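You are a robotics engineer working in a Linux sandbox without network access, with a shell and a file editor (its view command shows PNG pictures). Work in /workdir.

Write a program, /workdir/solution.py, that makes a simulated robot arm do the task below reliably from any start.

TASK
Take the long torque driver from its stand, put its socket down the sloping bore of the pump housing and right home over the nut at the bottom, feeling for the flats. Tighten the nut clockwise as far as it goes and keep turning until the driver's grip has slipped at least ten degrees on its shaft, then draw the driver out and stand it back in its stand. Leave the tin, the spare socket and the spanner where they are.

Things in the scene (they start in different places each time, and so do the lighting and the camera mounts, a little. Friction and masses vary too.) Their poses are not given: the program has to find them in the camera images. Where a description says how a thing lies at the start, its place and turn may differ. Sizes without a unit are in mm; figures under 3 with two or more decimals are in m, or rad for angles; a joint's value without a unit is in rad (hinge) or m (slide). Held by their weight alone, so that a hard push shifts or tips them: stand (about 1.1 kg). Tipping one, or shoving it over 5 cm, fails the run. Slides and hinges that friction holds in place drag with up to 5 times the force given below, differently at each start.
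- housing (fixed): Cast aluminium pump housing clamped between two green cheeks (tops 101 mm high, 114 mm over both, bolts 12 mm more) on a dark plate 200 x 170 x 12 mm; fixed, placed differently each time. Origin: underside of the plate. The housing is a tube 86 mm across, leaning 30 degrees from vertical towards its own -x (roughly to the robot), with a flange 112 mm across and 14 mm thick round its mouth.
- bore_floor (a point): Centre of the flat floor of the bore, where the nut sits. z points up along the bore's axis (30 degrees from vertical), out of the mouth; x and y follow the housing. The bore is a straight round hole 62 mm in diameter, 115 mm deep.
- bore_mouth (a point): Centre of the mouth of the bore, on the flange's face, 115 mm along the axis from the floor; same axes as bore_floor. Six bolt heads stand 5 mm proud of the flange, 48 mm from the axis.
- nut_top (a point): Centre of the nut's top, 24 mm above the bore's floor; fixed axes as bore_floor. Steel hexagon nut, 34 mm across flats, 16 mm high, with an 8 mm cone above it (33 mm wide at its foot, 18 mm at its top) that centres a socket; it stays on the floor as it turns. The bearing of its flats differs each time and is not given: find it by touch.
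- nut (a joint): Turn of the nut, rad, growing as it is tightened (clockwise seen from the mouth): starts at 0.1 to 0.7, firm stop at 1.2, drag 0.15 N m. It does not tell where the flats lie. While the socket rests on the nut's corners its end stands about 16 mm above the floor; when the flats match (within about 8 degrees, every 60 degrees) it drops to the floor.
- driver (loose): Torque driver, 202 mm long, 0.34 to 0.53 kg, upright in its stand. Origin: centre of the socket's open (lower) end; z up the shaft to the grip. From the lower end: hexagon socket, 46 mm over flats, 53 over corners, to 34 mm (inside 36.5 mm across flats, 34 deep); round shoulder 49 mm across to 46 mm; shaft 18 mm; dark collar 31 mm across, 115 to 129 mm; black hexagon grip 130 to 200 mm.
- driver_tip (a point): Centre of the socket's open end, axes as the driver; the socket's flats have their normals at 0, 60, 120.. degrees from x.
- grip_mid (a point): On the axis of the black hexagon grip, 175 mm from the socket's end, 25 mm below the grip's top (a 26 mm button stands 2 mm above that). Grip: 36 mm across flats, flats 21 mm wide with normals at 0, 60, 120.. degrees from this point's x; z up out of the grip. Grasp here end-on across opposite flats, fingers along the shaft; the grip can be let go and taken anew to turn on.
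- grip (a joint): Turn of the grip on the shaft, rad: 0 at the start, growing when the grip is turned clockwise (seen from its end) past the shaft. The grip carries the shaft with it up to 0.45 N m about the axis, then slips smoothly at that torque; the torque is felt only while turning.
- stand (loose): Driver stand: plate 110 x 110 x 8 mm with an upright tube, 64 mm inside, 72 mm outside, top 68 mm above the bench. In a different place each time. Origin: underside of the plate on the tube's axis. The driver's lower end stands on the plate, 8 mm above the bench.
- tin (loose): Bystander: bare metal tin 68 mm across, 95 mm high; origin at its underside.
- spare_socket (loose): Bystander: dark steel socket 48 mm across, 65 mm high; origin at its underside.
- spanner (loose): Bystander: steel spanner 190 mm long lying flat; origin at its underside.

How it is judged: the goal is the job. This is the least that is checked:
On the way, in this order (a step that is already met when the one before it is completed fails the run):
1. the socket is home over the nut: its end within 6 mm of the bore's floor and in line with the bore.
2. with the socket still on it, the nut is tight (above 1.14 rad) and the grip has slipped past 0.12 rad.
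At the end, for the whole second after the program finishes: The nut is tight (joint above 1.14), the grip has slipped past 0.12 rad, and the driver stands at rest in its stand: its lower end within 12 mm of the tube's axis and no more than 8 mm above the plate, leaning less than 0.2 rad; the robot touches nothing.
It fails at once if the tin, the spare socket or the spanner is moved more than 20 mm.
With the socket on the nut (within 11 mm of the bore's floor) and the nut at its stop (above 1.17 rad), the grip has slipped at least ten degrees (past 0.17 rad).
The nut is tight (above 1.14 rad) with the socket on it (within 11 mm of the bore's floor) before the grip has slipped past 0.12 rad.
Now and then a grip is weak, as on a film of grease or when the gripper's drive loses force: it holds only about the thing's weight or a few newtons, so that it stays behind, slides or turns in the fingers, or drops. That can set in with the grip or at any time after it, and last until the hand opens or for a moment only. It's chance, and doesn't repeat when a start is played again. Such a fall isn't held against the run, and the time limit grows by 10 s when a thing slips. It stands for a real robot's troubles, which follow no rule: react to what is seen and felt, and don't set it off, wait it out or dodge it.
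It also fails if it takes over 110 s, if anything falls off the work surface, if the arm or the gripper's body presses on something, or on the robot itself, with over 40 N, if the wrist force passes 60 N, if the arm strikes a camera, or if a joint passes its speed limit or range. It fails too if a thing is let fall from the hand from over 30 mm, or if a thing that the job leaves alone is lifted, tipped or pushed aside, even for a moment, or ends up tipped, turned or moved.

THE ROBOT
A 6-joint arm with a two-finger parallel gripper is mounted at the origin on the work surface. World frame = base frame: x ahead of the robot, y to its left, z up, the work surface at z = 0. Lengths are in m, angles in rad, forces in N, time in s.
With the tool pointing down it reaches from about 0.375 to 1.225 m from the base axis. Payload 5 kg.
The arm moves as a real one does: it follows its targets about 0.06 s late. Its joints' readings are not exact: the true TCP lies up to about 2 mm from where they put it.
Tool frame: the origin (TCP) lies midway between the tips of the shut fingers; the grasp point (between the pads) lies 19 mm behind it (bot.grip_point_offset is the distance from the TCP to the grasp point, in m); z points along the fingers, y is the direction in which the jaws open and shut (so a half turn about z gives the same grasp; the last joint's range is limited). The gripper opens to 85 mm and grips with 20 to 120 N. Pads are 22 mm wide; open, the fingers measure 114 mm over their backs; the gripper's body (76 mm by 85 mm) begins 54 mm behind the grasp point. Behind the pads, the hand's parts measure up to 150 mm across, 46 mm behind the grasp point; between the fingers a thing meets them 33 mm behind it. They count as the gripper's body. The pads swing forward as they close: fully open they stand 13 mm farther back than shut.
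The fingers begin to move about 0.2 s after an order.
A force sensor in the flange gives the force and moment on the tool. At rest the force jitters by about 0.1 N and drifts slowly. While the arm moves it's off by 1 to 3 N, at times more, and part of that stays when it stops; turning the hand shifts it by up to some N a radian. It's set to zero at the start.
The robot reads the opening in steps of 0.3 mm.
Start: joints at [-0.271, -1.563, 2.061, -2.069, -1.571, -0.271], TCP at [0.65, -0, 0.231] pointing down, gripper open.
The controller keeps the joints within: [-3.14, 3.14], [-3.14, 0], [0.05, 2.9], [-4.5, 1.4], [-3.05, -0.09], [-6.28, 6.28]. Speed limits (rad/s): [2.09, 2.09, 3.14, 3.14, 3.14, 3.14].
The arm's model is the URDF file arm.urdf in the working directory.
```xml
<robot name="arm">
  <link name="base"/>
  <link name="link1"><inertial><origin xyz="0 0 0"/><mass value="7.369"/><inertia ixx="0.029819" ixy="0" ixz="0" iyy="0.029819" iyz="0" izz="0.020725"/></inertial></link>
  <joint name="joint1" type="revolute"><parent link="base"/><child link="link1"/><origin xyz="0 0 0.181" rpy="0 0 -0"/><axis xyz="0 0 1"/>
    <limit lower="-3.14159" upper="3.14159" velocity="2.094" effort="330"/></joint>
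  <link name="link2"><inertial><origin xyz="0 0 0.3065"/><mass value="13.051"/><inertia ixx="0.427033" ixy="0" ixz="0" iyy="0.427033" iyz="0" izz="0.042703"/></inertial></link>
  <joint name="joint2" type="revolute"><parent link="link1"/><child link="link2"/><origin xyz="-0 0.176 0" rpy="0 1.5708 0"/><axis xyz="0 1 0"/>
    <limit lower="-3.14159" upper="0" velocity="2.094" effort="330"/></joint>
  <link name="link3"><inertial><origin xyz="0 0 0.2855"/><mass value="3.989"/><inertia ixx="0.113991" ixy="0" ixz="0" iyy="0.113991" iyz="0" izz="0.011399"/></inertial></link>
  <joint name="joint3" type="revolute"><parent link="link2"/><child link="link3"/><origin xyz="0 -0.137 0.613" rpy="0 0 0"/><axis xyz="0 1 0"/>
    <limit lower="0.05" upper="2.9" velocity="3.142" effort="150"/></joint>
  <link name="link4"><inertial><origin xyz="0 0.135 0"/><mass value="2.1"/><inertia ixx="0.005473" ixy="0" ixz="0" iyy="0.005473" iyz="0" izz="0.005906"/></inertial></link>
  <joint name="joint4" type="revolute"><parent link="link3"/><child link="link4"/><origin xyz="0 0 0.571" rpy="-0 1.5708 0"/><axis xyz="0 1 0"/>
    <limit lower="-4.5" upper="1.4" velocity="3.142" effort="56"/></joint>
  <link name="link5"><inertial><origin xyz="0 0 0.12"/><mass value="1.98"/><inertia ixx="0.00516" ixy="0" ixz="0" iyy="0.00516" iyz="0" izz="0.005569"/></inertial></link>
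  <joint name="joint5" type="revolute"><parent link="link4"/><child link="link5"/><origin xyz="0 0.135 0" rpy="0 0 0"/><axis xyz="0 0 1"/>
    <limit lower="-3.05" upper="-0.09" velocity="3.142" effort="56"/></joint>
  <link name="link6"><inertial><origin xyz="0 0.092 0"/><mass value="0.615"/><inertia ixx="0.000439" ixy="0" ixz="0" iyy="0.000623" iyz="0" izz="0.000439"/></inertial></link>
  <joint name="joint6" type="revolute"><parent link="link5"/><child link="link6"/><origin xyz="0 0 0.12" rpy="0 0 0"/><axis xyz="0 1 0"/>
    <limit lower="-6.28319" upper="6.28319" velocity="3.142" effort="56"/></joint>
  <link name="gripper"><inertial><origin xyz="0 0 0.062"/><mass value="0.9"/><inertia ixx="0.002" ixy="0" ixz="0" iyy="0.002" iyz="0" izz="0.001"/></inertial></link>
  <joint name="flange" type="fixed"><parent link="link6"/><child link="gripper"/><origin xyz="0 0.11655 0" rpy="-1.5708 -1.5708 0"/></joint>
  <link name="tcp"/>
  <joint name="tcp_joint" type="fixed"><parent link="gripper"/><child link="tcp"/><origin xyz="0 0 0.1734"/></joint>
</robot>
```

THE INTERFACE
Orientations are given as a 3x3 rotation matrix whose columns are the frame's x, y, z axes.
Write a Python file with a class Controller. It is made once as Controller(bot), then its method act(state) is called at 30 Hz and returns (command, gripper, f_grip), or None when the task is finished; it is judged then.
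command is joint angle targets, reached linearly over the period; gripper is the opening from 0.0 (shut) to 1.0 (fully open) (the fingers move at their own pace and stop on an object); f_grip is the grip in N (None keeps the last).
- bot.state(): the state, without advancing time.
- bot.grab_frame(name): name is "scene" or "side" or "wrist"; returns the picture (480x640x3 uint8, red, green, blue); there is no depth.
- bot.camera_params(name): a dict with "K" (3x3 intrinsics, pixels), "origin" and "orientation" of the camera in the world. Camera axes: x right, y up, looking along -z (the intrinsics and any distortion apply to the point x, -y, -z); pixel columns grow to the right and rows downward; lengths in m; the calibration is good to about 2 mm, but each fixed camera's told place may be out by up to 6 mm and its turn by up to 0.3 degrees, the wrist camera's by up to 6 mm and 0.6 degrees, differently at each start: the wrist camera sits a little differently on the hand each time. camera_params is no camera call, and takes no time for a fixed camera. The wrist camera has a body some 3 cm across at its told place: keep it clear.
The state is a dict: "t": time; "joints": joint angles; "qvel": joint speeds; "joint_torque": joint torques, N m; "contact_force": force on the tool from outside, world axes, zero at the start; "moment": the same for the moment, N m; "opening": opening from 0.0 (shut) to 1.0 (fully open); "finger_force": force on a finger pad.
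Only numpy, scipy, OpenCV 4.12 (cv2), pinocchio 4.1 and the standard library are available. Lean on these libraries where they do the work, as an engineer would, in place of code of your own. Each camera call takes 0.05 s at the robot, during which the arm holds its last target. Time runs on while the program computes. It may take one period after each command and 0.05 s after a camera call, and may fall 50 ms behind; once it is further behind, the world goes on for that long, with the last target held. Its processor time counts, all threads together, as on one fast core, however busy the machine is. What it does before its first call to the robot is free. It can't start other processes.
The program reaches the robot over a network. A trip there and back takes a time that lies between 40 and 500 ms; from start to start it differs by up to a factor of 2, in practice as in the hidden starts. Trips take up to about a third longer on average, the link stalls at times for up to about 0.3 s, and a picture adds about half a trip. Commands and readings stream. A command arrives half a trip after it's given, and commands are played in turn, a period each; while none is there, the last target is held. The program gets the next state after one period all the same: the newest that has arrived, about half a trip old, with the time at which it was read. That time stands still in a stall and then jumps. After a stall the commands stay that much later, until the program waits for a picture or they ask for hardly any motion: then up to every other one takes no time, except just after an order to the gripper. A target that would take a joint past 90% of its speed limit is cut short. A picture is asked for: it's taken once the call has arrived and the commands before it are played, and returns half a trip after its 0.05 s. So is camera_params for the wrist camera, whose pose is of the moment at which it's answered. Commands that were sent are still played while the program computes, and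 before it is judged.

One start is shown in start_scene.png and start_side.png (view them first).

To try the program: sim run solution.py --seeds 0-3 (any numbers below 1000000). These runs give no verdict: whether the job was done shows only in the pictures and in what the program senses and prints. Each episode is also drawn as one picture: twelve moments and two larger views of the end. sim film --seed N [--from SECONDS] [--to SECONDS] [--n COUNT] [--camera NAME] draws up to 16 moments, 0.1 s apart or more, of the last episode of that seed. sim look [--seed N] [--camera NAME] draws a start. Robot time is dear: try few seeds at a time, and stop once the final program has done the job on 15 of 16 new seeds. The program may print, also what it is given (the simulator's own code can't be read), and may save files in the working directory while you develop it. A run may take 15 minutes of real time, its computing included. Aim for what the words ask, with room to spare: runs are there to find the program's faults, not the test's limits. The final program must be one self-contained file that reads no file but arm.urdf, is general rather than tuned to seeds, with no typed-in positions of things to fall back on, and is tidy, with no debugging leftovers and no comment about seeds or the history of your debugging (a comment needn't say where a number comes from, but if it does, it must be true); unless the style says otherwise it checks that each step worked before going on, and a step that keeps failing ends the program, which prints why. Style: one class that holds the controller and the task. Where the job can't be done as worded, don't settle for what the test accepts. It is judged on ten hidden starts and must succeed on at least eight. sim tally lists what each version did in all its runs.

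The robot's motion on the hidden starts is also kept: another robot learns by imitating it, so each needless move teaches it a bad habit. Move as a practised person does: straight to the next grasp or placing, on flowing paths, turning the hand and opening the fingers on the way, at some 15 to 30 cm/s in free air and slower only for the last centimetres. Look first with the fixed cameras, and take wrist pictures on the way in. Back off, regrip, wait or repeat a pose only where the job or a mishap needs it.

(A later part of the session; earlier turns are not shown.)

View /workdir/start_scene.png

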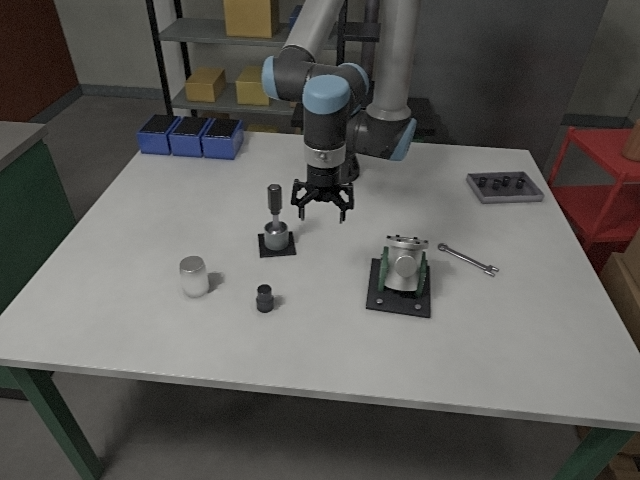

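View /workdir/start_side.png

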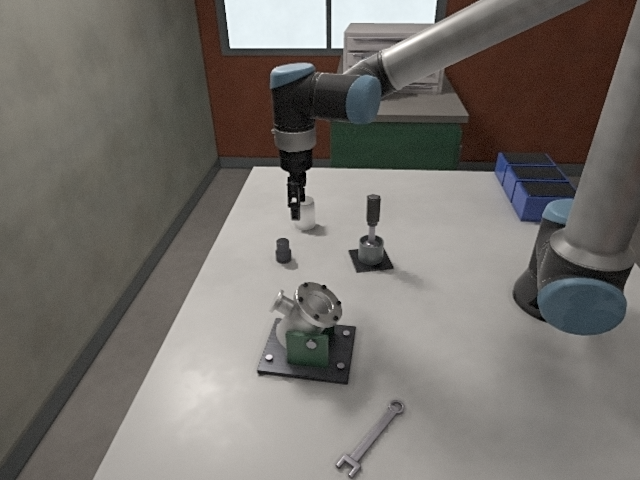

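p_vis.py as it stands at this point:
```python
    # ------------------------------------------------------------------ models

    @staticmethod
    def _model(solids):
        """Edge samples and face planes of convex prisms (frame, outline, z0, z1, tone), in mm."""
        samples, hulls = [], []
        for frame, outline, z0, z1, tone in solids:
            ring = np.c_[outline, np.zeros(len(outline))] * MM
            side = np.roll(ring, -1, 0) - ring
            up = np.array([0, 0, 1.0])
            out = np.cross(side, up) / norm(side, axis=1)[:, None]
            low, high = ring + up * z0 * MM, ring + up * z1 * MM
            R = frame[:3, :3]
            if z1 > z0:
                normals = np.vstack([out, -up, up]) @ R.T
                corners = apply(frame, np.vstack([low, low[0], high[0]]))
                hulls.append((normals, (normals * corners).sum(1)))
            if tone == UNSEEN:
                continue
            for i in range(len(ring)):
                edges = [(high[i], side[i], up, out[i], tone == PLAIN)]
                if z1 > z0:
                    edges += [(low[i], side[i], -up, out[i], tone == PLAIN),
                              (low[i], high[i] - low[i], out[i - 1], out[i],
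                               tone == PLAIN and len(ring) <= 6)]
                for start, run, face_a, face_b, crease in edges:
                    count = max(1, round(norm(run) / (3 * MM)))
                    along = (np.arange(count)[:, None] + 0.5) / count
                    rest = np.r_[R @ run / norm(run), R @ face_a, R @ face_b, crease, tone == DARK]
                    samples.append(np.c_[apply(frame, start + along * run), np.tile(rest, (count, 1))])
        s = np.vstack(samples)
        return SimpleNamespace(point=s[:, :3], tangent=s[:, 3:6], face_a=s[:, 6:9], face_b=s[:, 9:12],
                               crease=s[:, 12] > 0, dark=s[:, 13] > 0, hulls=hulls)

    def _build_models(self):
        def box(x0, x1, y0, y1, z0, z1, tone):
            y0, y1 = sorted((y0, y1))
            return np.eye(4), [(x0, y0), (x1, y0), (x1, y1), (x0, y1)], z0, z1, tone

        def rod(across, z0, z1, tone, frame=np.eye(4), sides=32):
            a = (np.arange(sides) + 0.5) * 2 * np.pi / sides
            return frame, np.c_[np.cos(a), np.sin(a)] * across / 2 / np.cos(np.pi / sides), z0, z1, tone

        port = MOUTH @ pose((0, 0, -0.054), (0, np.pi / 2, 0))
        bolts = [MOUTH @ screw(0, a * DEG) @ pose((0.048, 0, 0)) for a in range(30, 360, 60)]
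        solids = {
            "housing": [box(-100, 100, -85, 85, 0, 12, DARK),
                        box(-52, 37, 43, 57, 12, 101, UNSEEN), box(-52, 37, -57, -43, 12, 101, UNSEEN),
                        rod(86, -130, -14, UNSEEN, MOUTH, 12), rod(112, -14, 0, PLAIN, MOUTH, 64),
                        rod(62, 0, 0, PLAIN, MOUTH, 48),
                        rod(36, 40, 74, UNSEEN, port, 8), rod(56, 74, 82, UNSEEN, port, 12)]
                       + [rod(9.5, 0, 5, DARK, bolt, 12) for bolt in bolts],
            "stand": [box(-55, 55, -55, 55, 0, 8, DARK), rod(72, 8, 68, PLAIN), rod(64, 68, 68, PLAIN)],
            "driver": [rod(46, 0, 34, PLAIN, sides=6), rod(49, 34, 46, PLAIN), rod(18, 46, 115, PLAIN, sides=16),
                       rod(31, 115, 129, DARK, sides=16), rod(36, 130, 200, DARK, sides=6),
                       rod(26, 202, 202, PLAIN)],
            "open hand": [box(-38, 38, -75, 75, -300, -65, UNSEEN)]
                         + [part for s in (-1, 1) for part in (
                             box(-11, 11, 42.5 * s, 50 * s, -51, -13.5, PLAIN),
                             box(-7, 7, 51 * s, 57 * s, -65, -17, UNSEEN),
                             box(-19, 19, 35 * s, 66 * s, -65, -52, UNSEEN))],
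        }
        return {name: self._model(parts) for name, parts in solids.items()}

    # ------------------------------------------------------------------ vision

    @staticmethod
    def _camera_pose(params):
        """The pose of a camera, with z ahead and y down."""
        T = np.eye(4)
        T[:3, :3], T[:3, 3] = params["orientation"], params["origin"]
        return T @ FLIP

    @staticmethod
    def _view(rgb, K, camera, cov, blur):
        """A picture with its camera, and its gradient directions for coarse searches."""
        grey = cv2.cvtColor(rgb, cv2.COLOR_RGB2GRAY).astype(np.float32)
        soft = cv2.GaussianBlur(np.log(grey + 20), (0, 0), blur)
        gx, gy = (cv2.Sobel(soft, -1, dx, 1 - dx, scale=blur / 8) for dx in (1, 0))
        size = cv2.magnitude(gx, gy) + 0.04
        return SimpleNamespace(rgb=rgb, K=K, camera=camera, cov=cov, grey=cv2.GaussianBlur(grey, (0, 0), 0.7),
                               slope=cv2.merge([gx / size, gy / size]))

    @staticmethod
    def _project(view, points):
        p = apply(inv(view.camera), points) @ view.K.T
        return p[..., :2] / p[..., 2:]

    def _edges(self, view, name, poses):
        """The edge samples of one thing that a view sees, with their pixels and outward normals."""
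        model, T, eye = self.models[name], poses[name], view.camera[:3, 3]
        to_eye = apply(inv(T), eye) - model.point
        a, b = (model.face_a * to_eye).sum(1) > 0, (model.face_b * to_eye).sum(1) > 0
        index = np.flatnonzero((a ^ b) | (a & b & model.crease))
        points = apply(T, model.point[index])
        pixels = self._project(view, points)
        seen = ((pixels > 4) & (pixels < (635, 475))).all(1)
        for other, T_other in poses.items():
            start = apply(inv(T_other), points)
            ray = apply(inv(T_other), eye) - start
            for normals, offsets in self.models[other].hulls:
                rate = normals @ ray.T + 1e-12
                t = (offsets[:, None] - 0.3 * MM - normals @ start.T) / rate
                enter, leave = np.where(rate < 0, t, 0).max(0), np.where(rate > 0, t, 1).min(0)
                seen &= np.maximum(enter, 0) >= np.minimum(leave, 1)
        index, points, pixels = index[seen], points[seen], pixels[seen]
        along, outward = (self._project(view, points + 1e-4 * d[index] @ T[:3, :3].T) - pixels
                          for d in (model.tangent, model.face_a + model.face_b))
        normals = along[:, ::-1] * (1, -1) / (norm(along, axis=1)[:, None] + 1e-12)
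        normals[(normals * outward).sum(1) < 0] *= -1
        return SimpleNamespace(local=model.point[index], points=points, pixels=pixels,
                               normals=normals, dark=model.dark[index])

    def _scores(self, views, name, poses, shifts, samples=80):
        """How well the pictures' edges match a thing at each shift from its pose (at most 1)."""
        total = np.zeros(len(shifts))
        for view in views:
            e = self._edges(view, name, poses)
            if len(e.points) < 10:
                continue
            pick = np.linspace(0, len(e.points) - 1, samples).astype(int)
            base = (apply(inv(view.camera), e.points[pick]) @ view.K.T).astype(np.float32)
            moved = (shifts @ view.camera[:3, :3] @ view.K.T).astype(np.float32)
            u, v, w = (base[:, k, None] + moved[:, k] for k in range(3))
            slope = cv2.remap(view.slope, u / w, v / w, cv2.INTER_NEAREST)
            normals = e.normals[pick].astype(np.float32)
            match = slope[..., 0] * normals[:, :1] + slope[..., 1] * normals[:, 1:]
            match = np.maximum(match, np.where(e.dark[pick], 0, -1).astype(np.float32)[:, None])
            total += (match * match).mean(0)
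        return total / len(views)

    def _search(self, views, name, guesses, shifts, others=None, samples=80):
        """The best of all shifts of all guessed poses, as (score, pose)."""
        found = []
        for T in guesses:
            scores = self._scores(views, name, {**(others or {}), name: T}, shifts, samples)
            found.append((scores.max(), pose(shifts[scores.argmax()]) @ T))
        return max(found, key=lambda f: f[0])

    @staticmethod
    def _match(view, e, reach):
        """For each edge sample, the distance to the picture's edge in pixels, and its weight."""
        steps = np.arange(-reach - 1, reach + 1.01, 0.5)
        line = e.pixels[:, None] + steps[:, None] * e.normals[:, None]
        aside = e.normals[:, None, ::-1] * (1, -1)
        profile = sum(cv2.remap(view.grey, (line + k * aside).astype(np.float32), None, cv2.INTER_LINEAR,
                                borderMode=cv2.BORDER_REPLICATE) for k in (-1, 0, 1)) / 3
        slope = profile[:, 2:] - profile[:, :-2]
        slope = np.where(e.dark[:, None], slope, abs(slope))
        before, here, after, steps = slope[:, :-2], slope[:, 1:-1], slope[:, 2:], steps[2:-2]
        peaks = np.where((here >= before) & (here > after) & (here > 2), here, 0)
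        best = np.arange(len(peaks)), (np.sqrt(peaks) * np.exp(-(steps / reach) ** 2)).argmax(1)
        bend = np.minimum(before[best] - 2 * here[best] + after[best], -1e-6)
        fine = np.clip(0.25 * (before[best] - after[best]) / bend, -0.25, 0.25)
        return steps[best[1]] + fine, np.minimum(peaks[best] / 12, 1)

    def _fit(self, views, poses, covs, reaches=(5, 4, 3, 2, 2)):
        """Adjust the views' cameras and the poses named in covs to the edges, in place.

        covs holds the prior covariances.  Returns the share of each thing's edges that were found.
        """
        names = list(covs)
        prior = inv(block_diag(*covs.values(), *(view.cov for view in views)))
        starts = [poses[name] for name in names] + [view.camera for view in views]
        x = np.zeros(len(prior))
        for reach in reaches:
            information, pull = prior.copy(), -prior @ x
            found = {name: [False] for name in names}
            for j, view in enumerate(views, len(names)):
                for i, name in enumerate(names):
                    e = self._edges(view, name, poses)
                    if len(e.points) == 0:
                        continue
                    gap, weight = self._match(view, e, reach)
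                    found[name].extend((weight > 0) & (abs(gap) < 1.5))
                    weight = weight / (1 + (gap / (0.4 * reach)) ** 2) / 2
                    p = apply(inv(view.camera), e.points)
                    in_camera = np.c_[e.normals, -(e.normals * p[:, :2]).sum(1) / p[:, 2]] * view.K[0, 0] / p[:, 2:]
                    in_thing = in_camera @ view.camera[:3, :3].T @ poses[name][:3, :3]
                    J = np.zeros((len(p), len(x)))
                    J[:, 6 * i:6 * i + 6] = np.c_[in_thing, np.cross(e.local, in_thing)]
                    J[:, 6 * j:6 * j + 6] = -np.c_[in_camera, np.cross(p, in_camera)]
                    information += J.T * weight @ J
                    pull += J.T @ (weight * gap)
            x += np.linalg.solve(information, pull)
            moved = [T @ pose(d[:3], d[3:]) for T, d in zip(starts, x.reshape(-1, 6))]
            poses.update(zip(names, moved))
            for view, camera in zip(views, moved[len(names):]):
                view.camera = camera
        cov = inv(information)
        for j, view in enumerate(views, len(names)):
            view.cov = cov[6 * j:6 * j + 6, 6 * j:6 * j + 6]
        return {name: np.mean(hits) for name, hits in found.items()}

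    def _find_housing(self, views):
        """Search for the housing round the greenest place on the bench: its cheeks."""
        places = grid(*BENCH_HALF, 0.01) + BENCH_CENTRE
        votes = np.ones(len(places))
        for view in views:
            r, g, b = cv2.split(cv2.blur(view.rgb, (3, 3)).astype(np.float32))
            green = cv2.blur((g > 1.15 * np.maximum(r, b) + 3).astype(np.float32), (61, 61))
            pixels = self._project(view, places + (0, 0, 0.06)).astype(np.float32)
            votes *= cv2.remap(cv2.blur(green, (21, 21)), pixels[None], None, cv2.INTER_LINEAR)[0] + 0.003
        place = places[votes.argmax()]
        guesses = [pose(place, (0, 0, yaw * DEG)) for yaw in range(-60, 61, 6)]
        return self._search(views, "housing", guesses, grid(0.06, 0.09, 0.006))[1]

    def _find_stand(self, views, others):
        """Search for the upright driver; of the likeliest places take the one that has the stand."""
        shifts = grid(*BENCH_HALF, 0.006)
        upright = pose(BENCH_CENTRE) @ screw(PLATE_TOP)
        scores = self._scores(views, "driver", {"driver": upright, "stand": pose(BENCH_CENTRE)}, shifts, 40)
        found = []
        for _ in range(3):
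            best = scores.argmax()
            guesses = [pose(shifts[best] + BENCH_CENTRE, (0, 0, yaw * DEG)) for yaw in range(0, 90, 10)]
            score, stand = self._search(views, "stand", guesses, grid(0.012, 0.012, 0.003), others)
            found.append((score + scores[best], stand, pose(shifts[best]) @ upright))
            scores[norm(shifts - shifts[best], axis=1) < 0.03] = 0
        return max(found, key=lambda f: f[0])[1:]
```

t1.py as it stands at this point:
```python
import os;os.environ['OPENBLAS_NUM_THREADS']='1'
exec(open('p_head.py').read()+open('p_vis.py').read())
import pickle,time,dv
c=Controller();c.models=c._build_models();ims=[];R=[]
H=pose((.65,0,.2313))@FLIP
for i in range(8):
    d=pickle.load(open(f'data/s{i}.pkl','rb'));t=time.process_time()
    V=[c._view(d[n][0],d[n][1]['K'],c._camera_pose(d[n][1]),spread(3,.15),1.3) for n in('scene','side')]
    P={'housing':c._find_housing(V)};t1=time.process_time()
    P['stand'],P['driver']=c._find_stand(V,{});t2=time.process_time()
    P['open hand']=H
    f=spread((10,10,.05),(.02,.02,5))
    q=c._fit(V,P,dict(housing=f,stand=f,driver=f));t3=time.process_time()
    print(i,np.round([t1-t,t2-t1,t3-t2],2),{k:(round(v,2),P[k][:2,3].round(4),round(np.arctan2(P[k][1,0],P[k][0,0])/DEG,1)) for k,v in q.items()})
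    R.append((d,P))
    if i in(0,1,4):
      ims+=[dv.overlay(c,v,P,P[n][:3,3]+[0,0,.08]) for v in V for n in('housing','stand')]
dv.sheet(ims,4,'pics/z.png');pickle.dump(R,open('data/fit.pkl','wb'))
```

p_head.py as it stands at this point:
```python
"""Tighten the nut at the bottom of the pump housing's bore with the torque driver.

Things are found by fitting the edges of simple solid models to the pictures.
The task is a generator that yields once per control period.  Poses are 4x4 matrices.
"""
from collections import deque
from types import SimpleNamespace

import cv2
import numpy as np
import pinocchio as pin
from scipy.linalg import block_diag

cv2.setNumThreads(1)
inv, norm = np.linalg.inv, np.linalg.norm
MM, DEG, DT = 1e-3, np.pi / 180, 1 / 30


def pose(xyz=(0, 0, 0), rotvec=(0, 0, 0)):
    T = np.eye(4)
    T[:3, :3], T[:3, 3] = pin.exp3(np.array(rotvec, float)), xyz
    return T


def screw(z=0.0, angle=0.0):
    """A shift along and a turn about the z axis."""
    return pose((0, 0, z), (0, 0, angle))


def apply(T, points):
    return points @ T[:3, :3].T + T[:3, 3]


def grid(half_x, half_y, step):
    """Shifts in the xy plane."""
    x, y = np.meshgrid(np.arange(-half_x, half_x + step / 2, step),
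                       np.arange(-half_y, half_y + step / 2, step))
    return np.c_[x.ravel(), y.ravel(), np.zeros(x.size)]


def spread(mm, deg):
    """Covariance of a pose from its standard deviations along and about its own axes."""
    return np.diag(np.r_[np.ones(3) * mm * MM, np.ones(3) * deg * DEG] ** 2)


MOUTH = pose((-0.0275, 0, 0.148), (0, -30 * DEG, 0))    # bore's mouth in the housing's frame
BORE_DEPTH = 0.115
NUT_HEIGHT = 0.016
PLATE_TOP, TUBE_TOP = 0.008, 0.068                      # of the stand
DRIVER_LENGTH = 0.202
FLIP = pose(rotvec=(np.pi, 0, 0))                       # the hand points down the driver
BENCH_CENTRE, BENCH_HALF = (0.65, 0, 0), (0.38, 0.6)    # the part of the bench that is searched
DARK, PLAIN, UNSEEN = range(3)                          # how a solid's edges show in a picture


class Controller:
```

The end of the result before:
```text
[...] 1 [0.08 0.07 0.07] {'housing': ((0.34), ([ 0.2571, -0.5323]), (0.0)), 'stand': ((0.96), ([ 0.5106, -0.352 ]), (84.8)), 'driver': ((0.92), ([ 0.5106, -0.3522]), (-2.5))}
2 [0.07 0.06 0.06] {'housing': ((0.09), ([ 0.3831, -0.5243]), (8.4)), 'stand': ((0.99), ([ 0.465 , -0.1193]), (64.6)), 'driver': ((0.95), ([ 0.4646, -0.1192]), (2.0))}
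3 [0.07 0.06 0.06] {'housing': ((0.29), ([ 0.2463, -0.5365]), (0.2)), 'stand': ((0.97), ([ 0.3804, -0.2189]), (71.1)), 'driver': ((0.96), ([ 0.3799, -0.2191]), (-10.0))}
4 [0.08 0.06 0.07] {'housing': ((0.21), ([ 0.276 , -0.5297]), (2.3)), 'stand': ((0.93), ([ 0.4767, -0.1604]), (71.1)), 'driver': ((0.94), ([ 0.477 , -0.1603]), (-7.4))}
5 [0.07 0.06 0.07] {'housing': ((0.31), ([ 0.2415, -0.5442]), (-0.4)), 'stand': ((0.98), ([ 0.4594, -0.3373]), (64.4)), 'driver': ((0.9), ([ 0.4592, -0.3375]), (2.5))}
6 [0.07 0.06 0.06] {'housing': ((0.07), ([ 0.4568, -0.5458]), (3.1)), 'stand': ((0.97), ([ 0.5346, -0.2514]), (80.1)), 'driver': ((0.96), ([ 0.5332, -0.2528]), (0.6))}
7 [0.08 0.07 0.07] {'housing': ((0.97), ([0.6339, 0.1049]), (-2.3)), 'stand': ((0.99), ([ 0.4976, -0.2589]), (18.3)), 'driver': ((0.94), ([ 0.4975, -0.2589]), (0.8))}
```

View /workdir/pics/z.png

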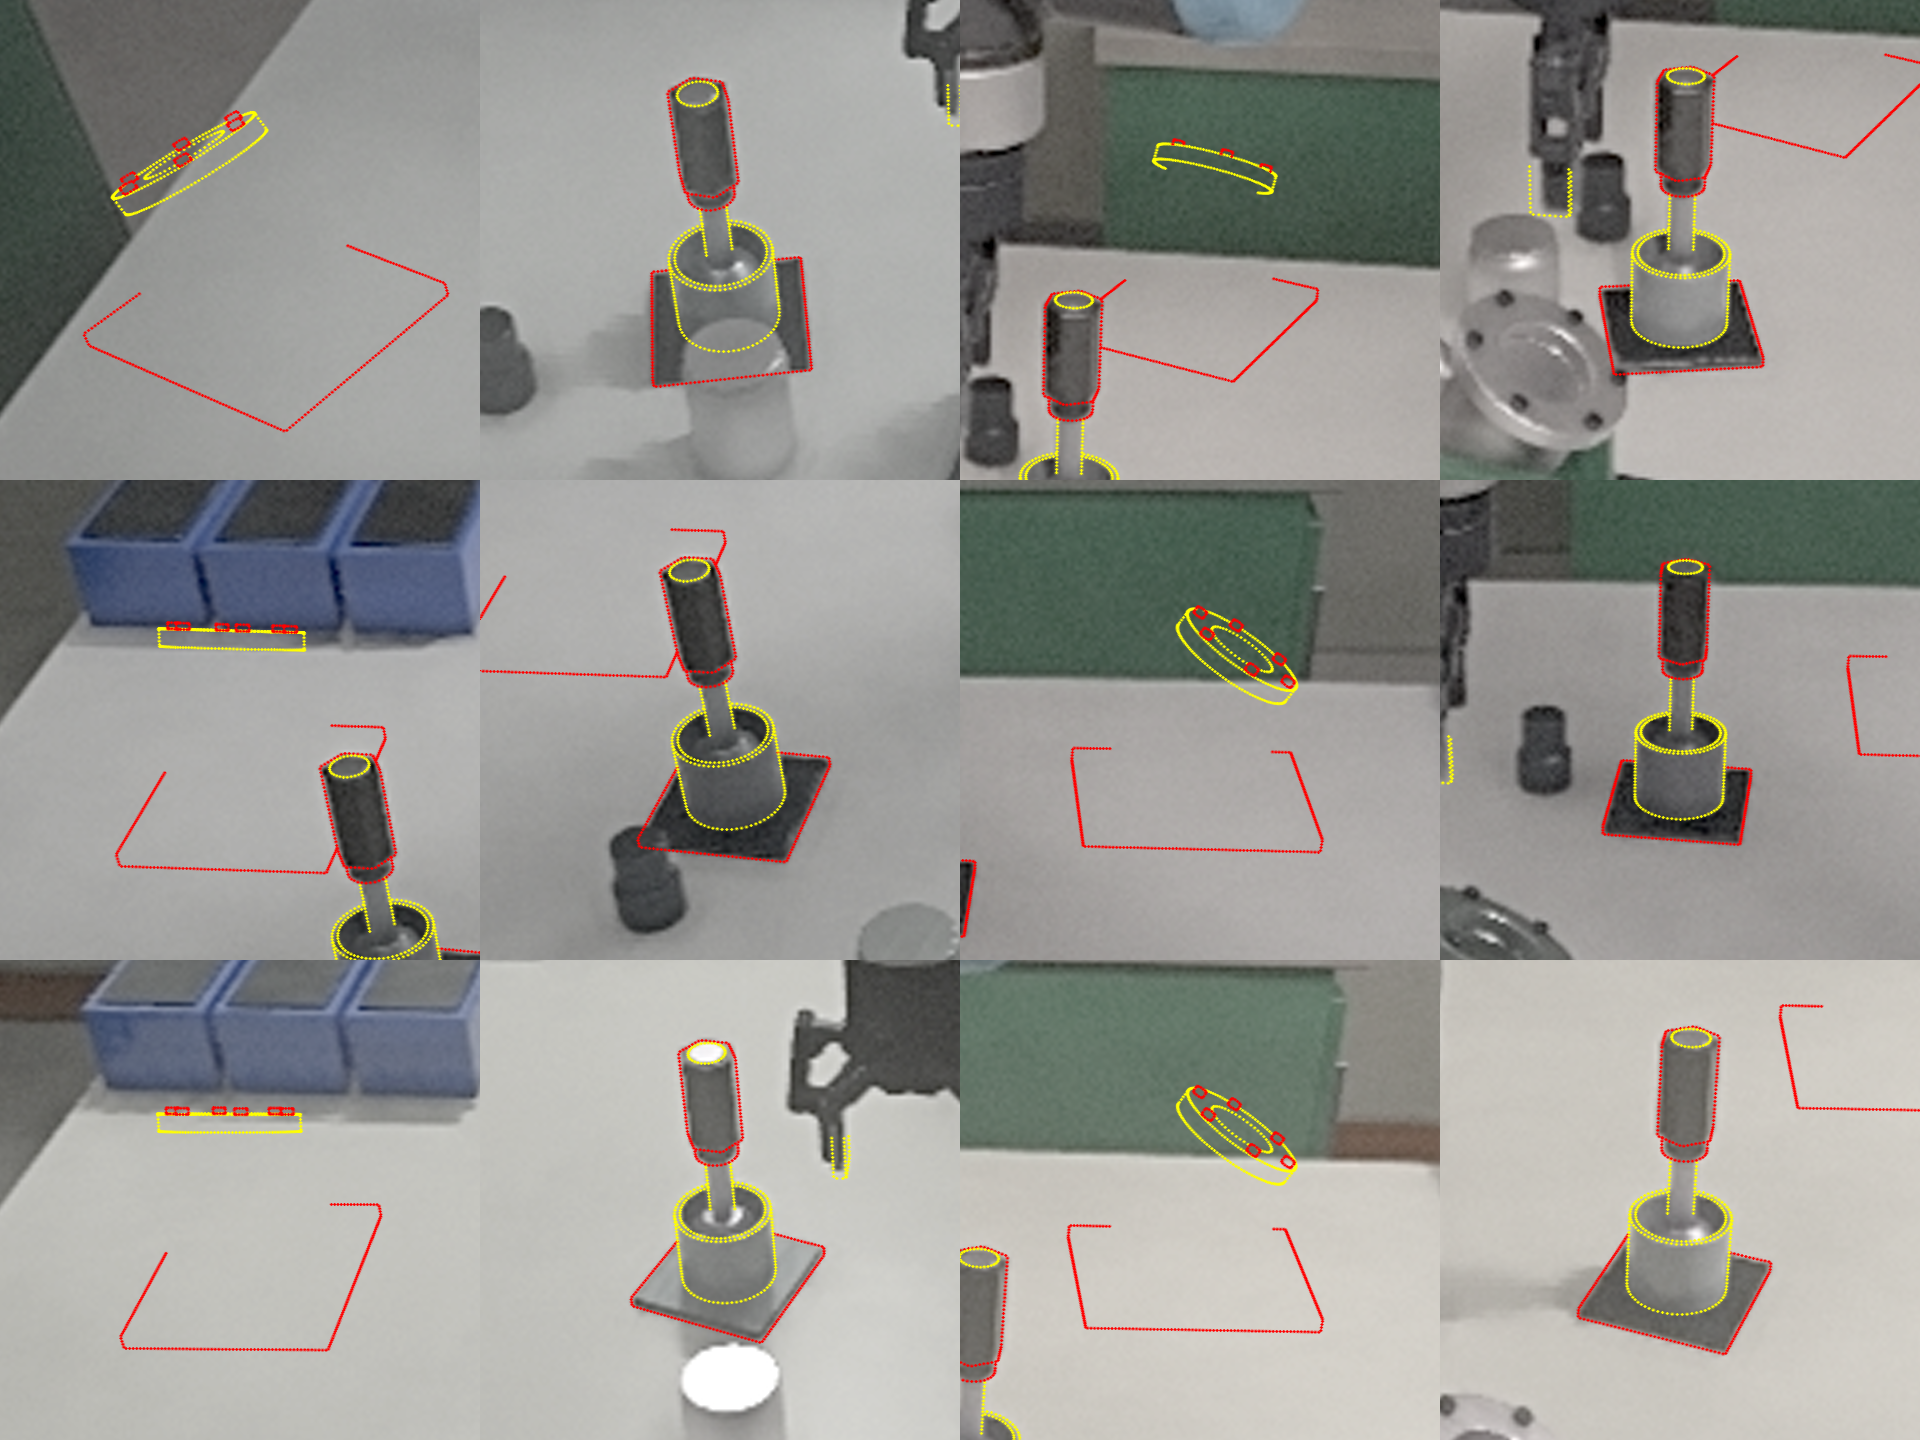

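```bash
cd /workdir; python3 - <<'E'
s=open('p_vis.py').read()
a=s.index('    def _find_housing');b=s.index('    def _find_stand')
s=s[:a]+'''    def _find_housing(self, views):
        """Search for the housing round the greenest places on the bench: its cheeks are green."""
        places = grid(*BENCH_HALF, 0.01) + BENCH_CENTRE
        votes = np.ones(len(places))
        for view in views:
            r, g, b = cv2.split(cv2.blur(view.rgb, (3, 3)).astype(np.float32))
            outline = cv2.convexHull(self._project(view, places).astype(np.int32))
            green = cv2.fillConvexPoly(np.zeros_like(g), outline, 1) * (g > 1.15 * np.maximum(r, b) + 3)
            green = cv2.blur(cv2.blur(green, (61, 61)), (21, 21))
            pixels = self._project(view, places + (0, 0, 0.06)).astype(np.float32)
            votes *= cv2.remap(green, pixels[None], None, cv2.INTER_LINEAR)[0] + 0.003
        found = []
        for _ in range(4):
            place = places[votes.argmax()]
            guesses = [pose(place, (0, 0, yaw * DEG)) for yaw in range(-60, 61, 5)]
            found.append(self._search(views, "housing", guesses, grid(0.06, 0.09, 0.005)))
            if found[-1][0] > 0.28:
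                break
            votes[norm(places - place, axis=1) < 0.1] = 0
        return max(found, key=lambda f: f[0])[1]

'''+s[b:]
open('p_vis.py','w').write(s)
E
sed -i "s/c.models=c._build_models();/c.models=c._build_models();o=c._search\ndef S(*a,**k):\n    r=o(*a,**k);print(a[1],round(r[0],2),end=' ');return r\nc._search=S;/" t1.py
python3 t1.py | sed 's/np.float64//g;s/array//g'
cat > t2.py <<'E'
import os;os.environ['OPENBLAS_NUM_THREADS']='1'
src=open('p_head.py').read()+open('p_vis.py').read()
src=src.replace("        return {name: self._model","        h=solids['housing'];solids['plate']=h[:3];solids['fl']=h[3:]\n        return {name: self._model")
exec(src)
import pickle,time,dv
c=Controller();c.models=c._build_models();ims=[];O=[];X=[]
for d,P0 in pickle.load(open('data/fit.pkl','rb')):
    V=[c._view(d[n][0],d[n][1]['K'],c._camera_pose(d[n][1]),spread(3,.15),1.3) for n in('scene','side')]
    P=dict(plate=P0['housing'],fl=P0['housing'],stand=P0['stand'],driver=P0['driver']);f=spread((10,10,.05),(.02,.02,5))
    c._fit(V,P,dict(plate=f,stand=f,driver=f,fl=spread(10,(.02,.02,5))))
    M=inv(P['plate'])@P['fl']@MOUTH;O.append(M[:3,3])
    n='wrist';v=c._view(d[n][0],d[n][1]['K'],c._camera_pose(d[n][1]),spread(3,.3),2.5);c0=v.camera.copy()
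    H=P0['open hand'];s,T=c._search([v],'open hand',[H],grid(.01,.01,.0005))
    v.camera=pose(H[:3,3]-T[:3,3])@v.camera
    P={'open hand':H};q=c._fit([v],P,{'open hand':spread(.01,.01)},(8,6,4,3,2,2))
    dd=inv(c0)@v.camera;X.append(np.r_[dd[:3,3]*1e3,pin.log3(dd[:3,:3])/DEG])
    print(M[:3,3].round(4),round(s,2),q,X[-1].round(2))
    if len(ims)<12: ims+=[dv.overlay(c,v,P,apply(H,np.array([0,y,-.03])),80,g=.5) for y in(-.045,.045)]
print(np.mean(O,0),np.mean(X,0))
dv.sheet(ims,4,'pics/z.png')
E
python3 t2.py
```

View /workdir/pics/z.png

```text
housing 0.43 stand 0.46 stand 0.29 stand 0.32 0 [0.12 0.08 0.08] {'housing': ((0.96), ([0.6808, 0.0471]), (-10.7)), 'stand': ((0.91), ([ 0.5995, -0.2243]), (13.2)), 'driver': ((0.96), ([ 0.5995, -0.2252]), (-7.8))}
housing 0.49 stand 0.62 stand 0.08 stand 0.11 1 [0.1  0.07 0.06] {'housing': ((0.96), ([0.633 , 0.0731]), (26.5)), 'stand': ((0.96), ([ 0.5041, -0.3554]), (84.7)), 'driver': ((0.92), ([ 0.504 , -0.3552]), (-2.4))}
housing 0.51 stand 0.62 stand 0.25 stand 0.11 2 [0.1  0.07 0.06] {'housing': ((0.98), ([0.5406, 0.1751]), (-7.8)), 'stand': ((0.99), ([ 0.463 , -0.1233]), (64.6)), 'driver': ((0.95), ([ 0.4623, -0.1231]), (2.3))}
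housing 0.12 housing 0.54 stand 0.62 stand 0.26 stand 0.2 3 [0.17 0.06 0.07] {'housing': ((0.97), ([0.4985, 0.1067]), (11.7)), 'stand': ((0.97), ([ 0.3764, -0.2214]), (71.1)), 'driver': ((0.94), ([ 0.3761, -0.2214]), (-9.9))}
housing 0.1 housing 0.14 housing 0.13 housing 0.04 stand 0.46 stand 0.15 stand 0.16 4 [0.37 0.05 0.06] {'housing': ((0.25), ([ 1.0577, -0.5283]), (-0.6)), 'stand': ((0.94), ([ 0.4824, -0.1634]), (71.0)), 'driver': ((0.94), ([ 0.483 , -0.1626]), (-8.0))}
housing 0.52 stand 0.59 stand 0.23 stand 0.28 5 [0.09 0.06 0.07] {'housing': ((0.98), ([0.6338, 0.074 ]), (0.3)), 'stand': ((0.98), ([ 0.4573, -0.3424]), (64.3)), 'driver': ((0.9), ([ 0.4569, -0.3427]), (2.9))}
housing 0.47 stand 0.54 stand 0.14 stand 0.11 6 [0.09 0.05 0.06] {'housing': ((0.98), ([0.5889, 0.0656]), (3.5)), 'stand': ((0.99), ([ 0.5352, -0.2505]), (80.2)), 'driver': ((0.95), ([ 0.5336, -0.2515]), (0.8))}
housing 0.44 stand 0.51 stand 0.25 stand 0.16 7 [0.09 0.06 0.07] {'housing': ((0.97), ([0.6336, 0.1051]), (-2.3)), 'stand': ((0.99), ([ 0.4974, -0.2587]), (18.3)), 'driver': ((0.94), ([ 0.4973, -0.2586]), (0.9))}
[-0.0273 -0.0002  0.1497] 0.54 {'open hand': np.float64(0.6)} [-4.92 -6.24 -5.08 -0.02  0.02  0.16]
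[-2.800e-02 -1.000e-04  1.495e-01] 0.48 {'open hand': np.float64(0.56)} [ 1.47 -5.12 -5.66 -0.03  0.01  0.12]
[-0.0274  0.0003  0.1501] 0.51 {'open hand': np.float64(0.52)} [-1.86 -4.74 -0.12  0.01 -0.02 -0.14]
[-2.860e-02  1.000e-04  1.494e-01] 0.5 {'open hand': np.float64(0.5238095238095238)} [-3.03 -2.83 -3.27 -0.02  0.02  0.08]
[-2.520e-02  1.000e-04  1.501e-01] 0.55 {'open hand': np.float64(0.7272727272727273)} [-0.01  2.5   3.51 -0.    0.04  0.1 ]
[-0.0274  0.0006  0.1503] 0.53 {'open hand': np.float64(0.8888888888888888)} [-2.34  3.87  0.89 -0.   -0.03 -0.12]
[-0.0278 -0.      0.1492] 0.56 {'open hand': np.float64(0.6190476190476191)} [-4.73 -3.89 -1.88 -0.01  0.    0.1 ]
[-0.0274  0.0005  0.1499] 0.47 {'open hand': np.float64(0.6190476190476191)} [-0.35 -2.37 -1.63 -0.03 -0.01  0.01]
[-2.73922494e-02  1.39890350e-04  1.49762883e-01] [-1.97064307 -2.35249742 -1.65687966 -0.01224472  0.0034328   0.037356  ]
```

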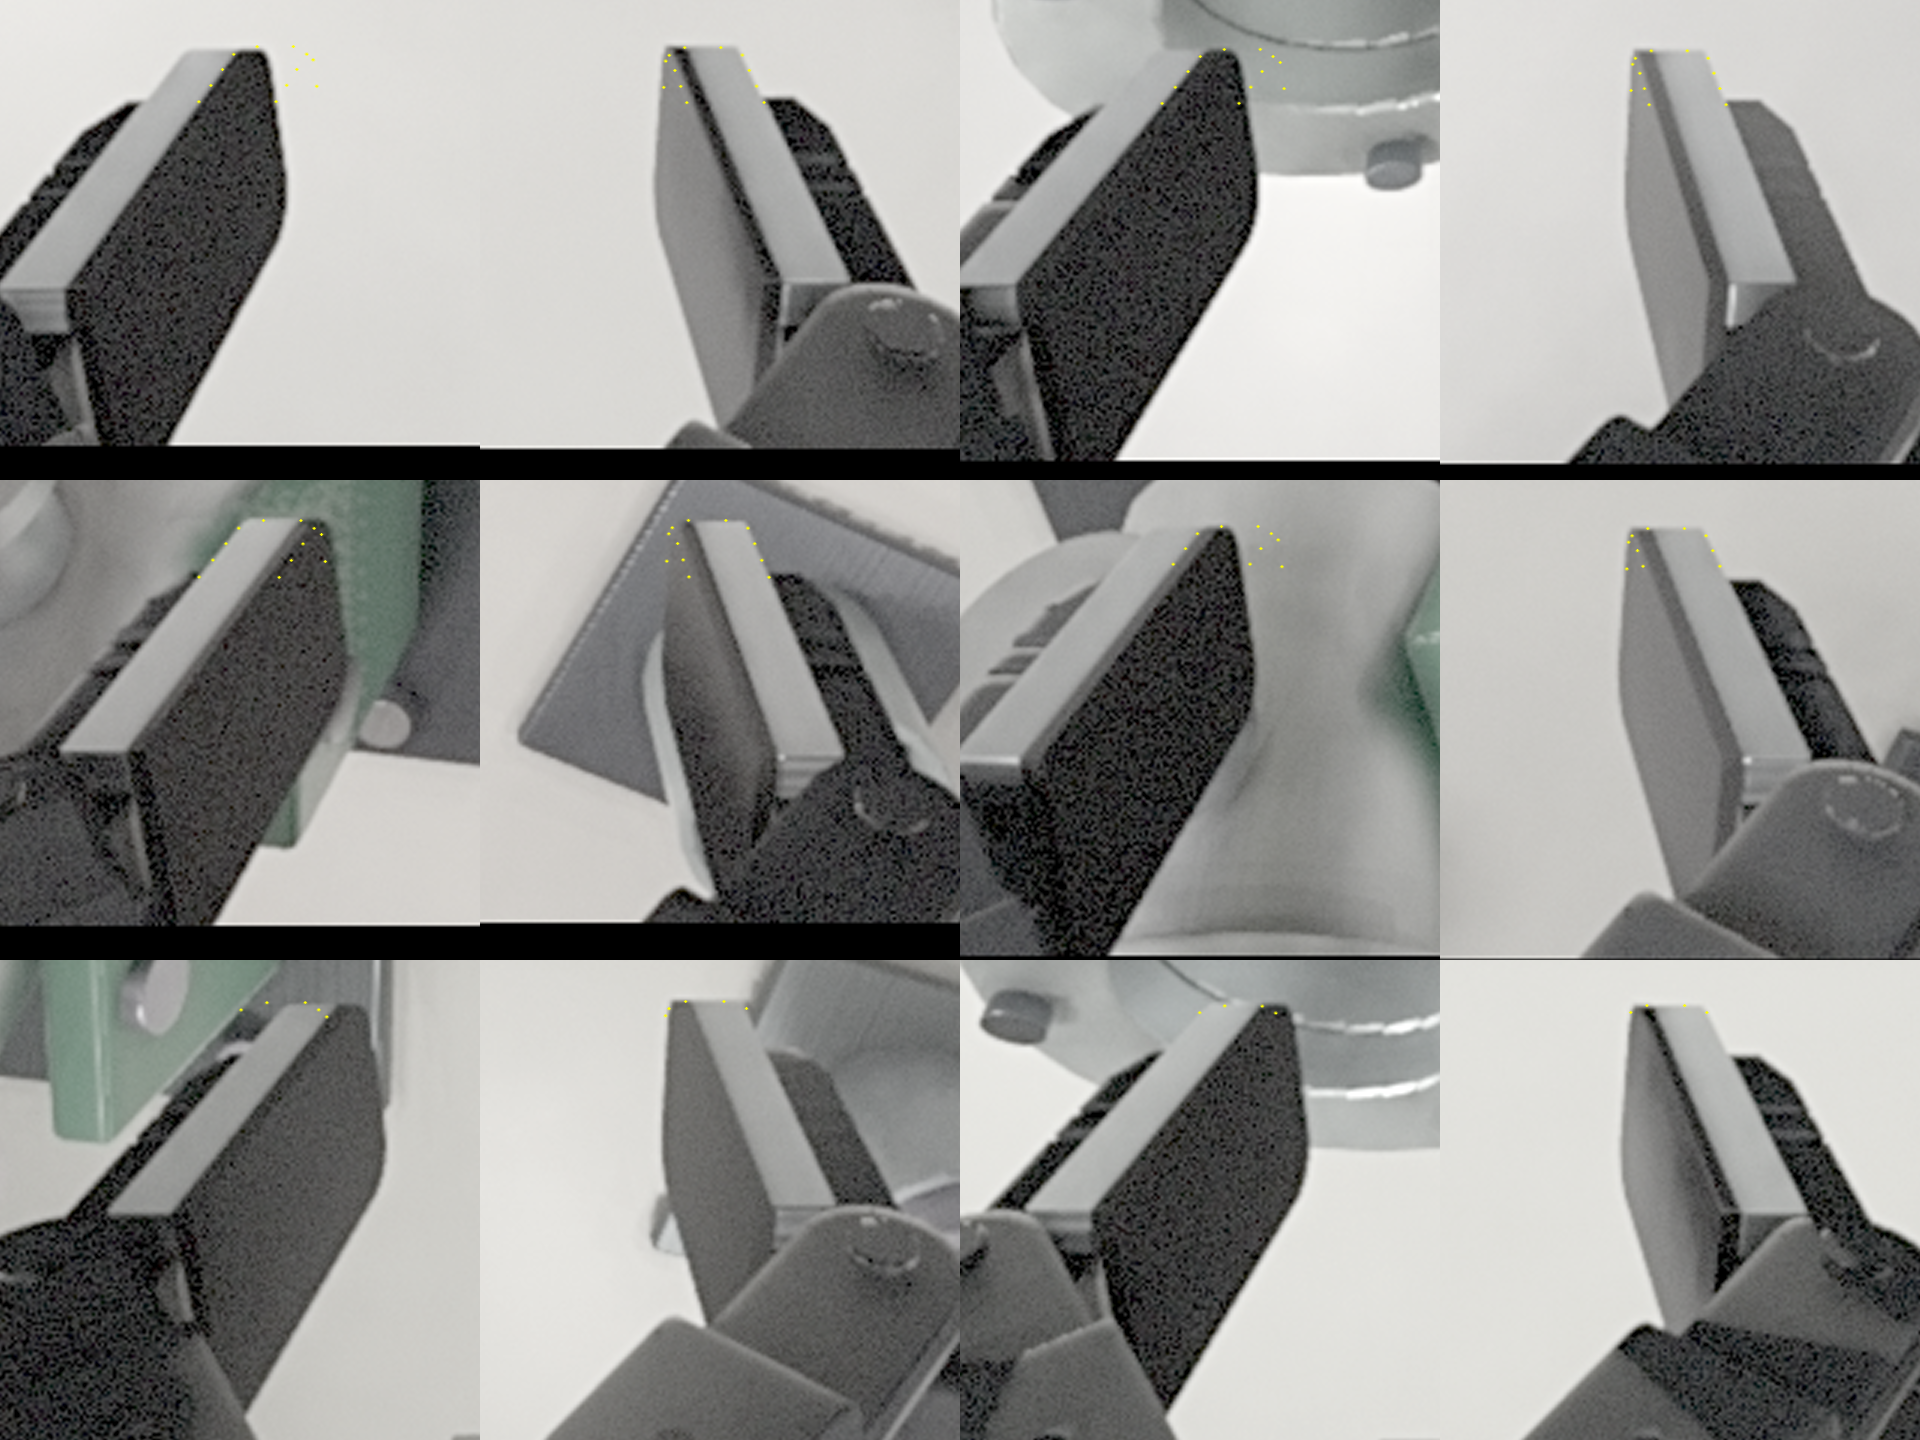

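```bash
cd /workdir; sed -i 's/-0.0275, 0, 0.148)/-0.0275, 0, 0.1496)/' p_head.py; python3 - <<'E'
s=open('p_vis.py').read()
a=s.index('    def _find_housing')
s=s[:a]+'''    def _candidates(self, views, name, guesses, count, step):
        """The likeliest poses of a thing anywhere on the bench, given its possible poses at the origin."""
        shifts, guesses = grid(*BENCH_HALF, step), [pose(BENCH_CENTRE) @ T for T in guesses]
        scores = np.array([self._scores(views, name, {name: T}, shifts, 40) for T in guesses])
        for _ in range(count):
            guess, place = np.unravel_index(scores.argmax(), scores.shape)
            yield scores[guess, place], pose(shifts[place]) @ guesses[guess]
            scores[:, norm(shifts - shifts[place], axis=1) < 0.03] = 0

    def _find_housing(self, views):
        guesses = [screw(0, yaw * DEG) for yaw in range(-60, 61, 12)]
        found = [self._search(views, "housing", [T @ screw(0, yaw * DEG) for yaw in range(-12, 13, 4)],
                              grid(0.018, 0.018, 0.003))
                 for _, T in self._candidates(views, "housing", guesses, 3, 0.01)]
        return max(found, key=lambda f: f[0])[1]

    def _find_stand(self, views):
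        """Of the likeliest places for the upright driver, take the one that has the stand."""
        found = []
        for score, driver in self._candidates(views, "driver", [screw(PLATE_TOP)], 4, 0.006):
            guesses = [driver @ screw(-PLATE_TOP, yaw * DEG) for yaw in range(0, 90, 10)]
            more, stand = self._search(views, "stand", guesses, grid(0.012, 0.012, 0.003))
            found.append((score + more, stand, driver))
        return max(found, key=lambda f: f[0])[1:]
'''
a=s.index('            "open hand"');b=s.index('        }\n        return {name: self._model')
s=s[:a]+'''            "open hand": [part for s in (-1, 1) for part in (
                box(-11, 11, 42.6 * s, 43.9 * s, -51, -13.5, DARK),
                box(-11, 11, 43.9 * s, 50.2 * s, -51, -13.5, PLAIN),
                box(-7, 7, 51 * s, 57 * s, -65, -17, UNSEEN),
                box(-15, 15, 45 * s, 75 * s, -80, -55, UNSEEN))],
'''+s[b:]
open('p_vis.py','w').write(s)
E
sed -i 's/,1.3) for/,2) for/' t1.py t2.py; python3 t1.py | sed 's/np.float64//g;s/array//g'
cat > t3.py <<'E'
import os;os.environ['OPENBLAS_NUM_THREADS']='1'
src=open('p_head.py').read()+open('p_vis.py').read()
src=src.replace("box(-11, 11, 42.6 * s, 43.9 * s, -51, -13.5, DARK)","box(-G[3], G[3], 42.6 * s, G[0] * s, G[2], G[4], DARK)").replace("box(-11, 11, 43.9 * s, 50.2 * s, -51, -13.5","box(-G[5], G[5], G[0] * s, G[1] * s, G[2], -13.3")
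exec(src)
import pickle,time,dv
from scipy.optimize import minimize
c=Controller();G=np.array([43.9,50.2,-51,11,-13.5,11]);c.models=c._build_models();VV=[]
for d,P0 in pickle.load(open('data/fit.pkl','rb')):
    n='wrist';v=c._view(d[n][0],d[n][1]['K'],c._camera_pose(d[n][1]),spread(3,.3),2);v.c0=v.camera.copy()
    H=P0['open hand'];s,T=c._search([v],'open hand',[H@screw(z*MM) for z in range(-8,9,2)],grid(.01,.01,.0005))
    v.camera=pose(H[:3,3]-T[:3,3])@v.camera;v.c1=v.camera;VV.append(v)
P={'open hand':H}
def f(g,show=False):
    global G;G=g;c.models=c._build_models();tot=0;X=[];ims=[]
    for v in VV:
        v.camera=v.c1;v.cov=spread(3,.3);q=c._fit([v],P,{'open hand':spread(.001,.001)},(4,3,2,2))
        gap,w=c._match(v,c._edges(v,'open hand',P),3);tot+=(w*np.log1p(gap**2/.25)).sum()/w.sum()
        if show:
            dd=inv(v.c0)@v.camera;X.append(np.r_[dd[:3,3]*1e3,pin.log3(dd[:3,:3])/DEG]);print(q,X[-1].round(2),(np.sqrt(np.diag(v.cov))*[1e3,1e3,1e3,57,57,57]).round(2))
            ims+=[dv.overlay(c,v,P,apply(H,np.array([0,y,-.03])),80,g=.5) for y in(-.045,.045)]
    if show: print(tot,np.mean(X,0));dv.sheet(ims[:8],4,'pics/z.png')
    return tot
f(G,1);r=minimize(f,G,method='Nelder-Mead',options=dict(initial_simplex=np.vstack([G,G+.3*np.eye(6)]),maxfev=300));print(r.x);f(r.x,1)
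E
python3 t3.py
```

View /workdir/pics/z.png

```text
housing 0.46 housing 0.41 housing 0.2 {'open hand': np.float64(0.7591240875912408)} [-3.77 -2.84  2.75 -0.04  0.21  0.21] [0.51 0.58 0.31 0.25 0.18 0.2 ]
{'open hand': np.float64(0.7482517482517482)} [ 2.3  -1.42  1.51  0.02  0.14  0.13] [0.48 0.54 0.25 0.24 0.17 0.17]
{'open hand': np.float64(0.7902097902097902)} [-2.13 -2.94 -0.8  -0.   -0.1  -0.23] [0.5  0.55 0.25 0.25 0.18 0.16]
{'open hand': np.float64(0.6453900709219859)} [-2.72 -0.69  4.7   0.06  0.17 -0.14] [0.57 0.57 0.36 0.25 0.2  0.2 ]
{'open hand': np.float64(0.6415094339622641)} [-1.8   2.95 -1.86 -0.01  0.11  0.13] [0.52 0.59 0.34 0.25 0.19 0.2 ]
{'open hand': np.float64(0.5786163522012578)} [-3.09  5.54 -0.22 -0.04  0.05 -0.13] [0.51 0.58 0.25 0.26 0.19 0.17]
{'open hand': np.float64(0.7737226277372263)} [-3.07 -0.57  6.09 -0.   -0.01  0.22] [0.5  0.56 0.3  0.25 0.19 0.18]
{'open hand': np.float64(0.6808510638297872)} [-0.48 -1.24  3.66  0.03  0.03 -0.1 ] [0.53 0.6  0.32 0.25 0.2  0.16]
5.542948982958489 [-1.84527821e+00 -1.50626436e-01  1.97777614e+00  1.58840757e-03
  7.61382941e-02  1.22769883e-02]
[ 43.90682669  50.48711172 -51.29616544  11.01080769 -13.30223379
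  11.00322274]
{'open hand': np.float64(0.7153284671532847)} [-3.97 -2.9   2.74 -0.05  0.26  0.14] [0.51 0.56 0.29 0.25 0.18 0.19]
{'open hand': np.float64(0.6993006993006993)} [ 2.23 -1.32  1.25  0.04  0.17  0.13] [0.48 0.55 0.25 0.24 0.17 0.17]
{'open hand': np.float64(0.7972027972027972)} [-2.19 -2.81 -1.08  0.02 -0.06 -0.21] [0.49 0.54 0.25 0.24 0.18 0.16]
{'open hand': np.float64(0.6861313868613139)} [-2.57 -0.79  4.95  0.07  0.13 -0.07] [0.53 0.55 0.33 0.24 0.2  0.17]
{'open hand': np.float64(0.6415094339622641)} [-1.73  2.95 -1.81  0.02  0.08  0.12] [0.53 0.58 0.35 0.25 0.19 0.2 ]
{'open hand': np.float64(0.710691823899371)} [-2.94  5.62 -0.1  -0.03  0.02 -0.09] [0.52 0.58 0.28 0.26 0.19 0.17]
{'open hand': np.float64(0.7591240875912408)} [-3.15 -0.47  5.86  0.01  0.02  0.21] [0.49 0.55 0.3  0.25 0.18 0.18]
{'open hand': np.float64(0.6524822695035462)} [-0.54 -1.19  3.44  0.06  0.05 -0.1 ] [0.52 0.58 0.31 0.25 0.19 0.16]
4.431952728188584 [-1.85794847 -0.1126095   1.90412104  0.01721748  0.08301109  0.01560749]
Traceback (most recent call last):
  File "/workdir/t1.py", line 13, in <module>
    P['stand'],P['driver']=c._find_stand(V,{});t2=time.process_time()
                           ~~~~~~~~~~~~~^^^^^^
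TypeError: Controller._find_stand() takes 2 positional arguments but 3 were given
```

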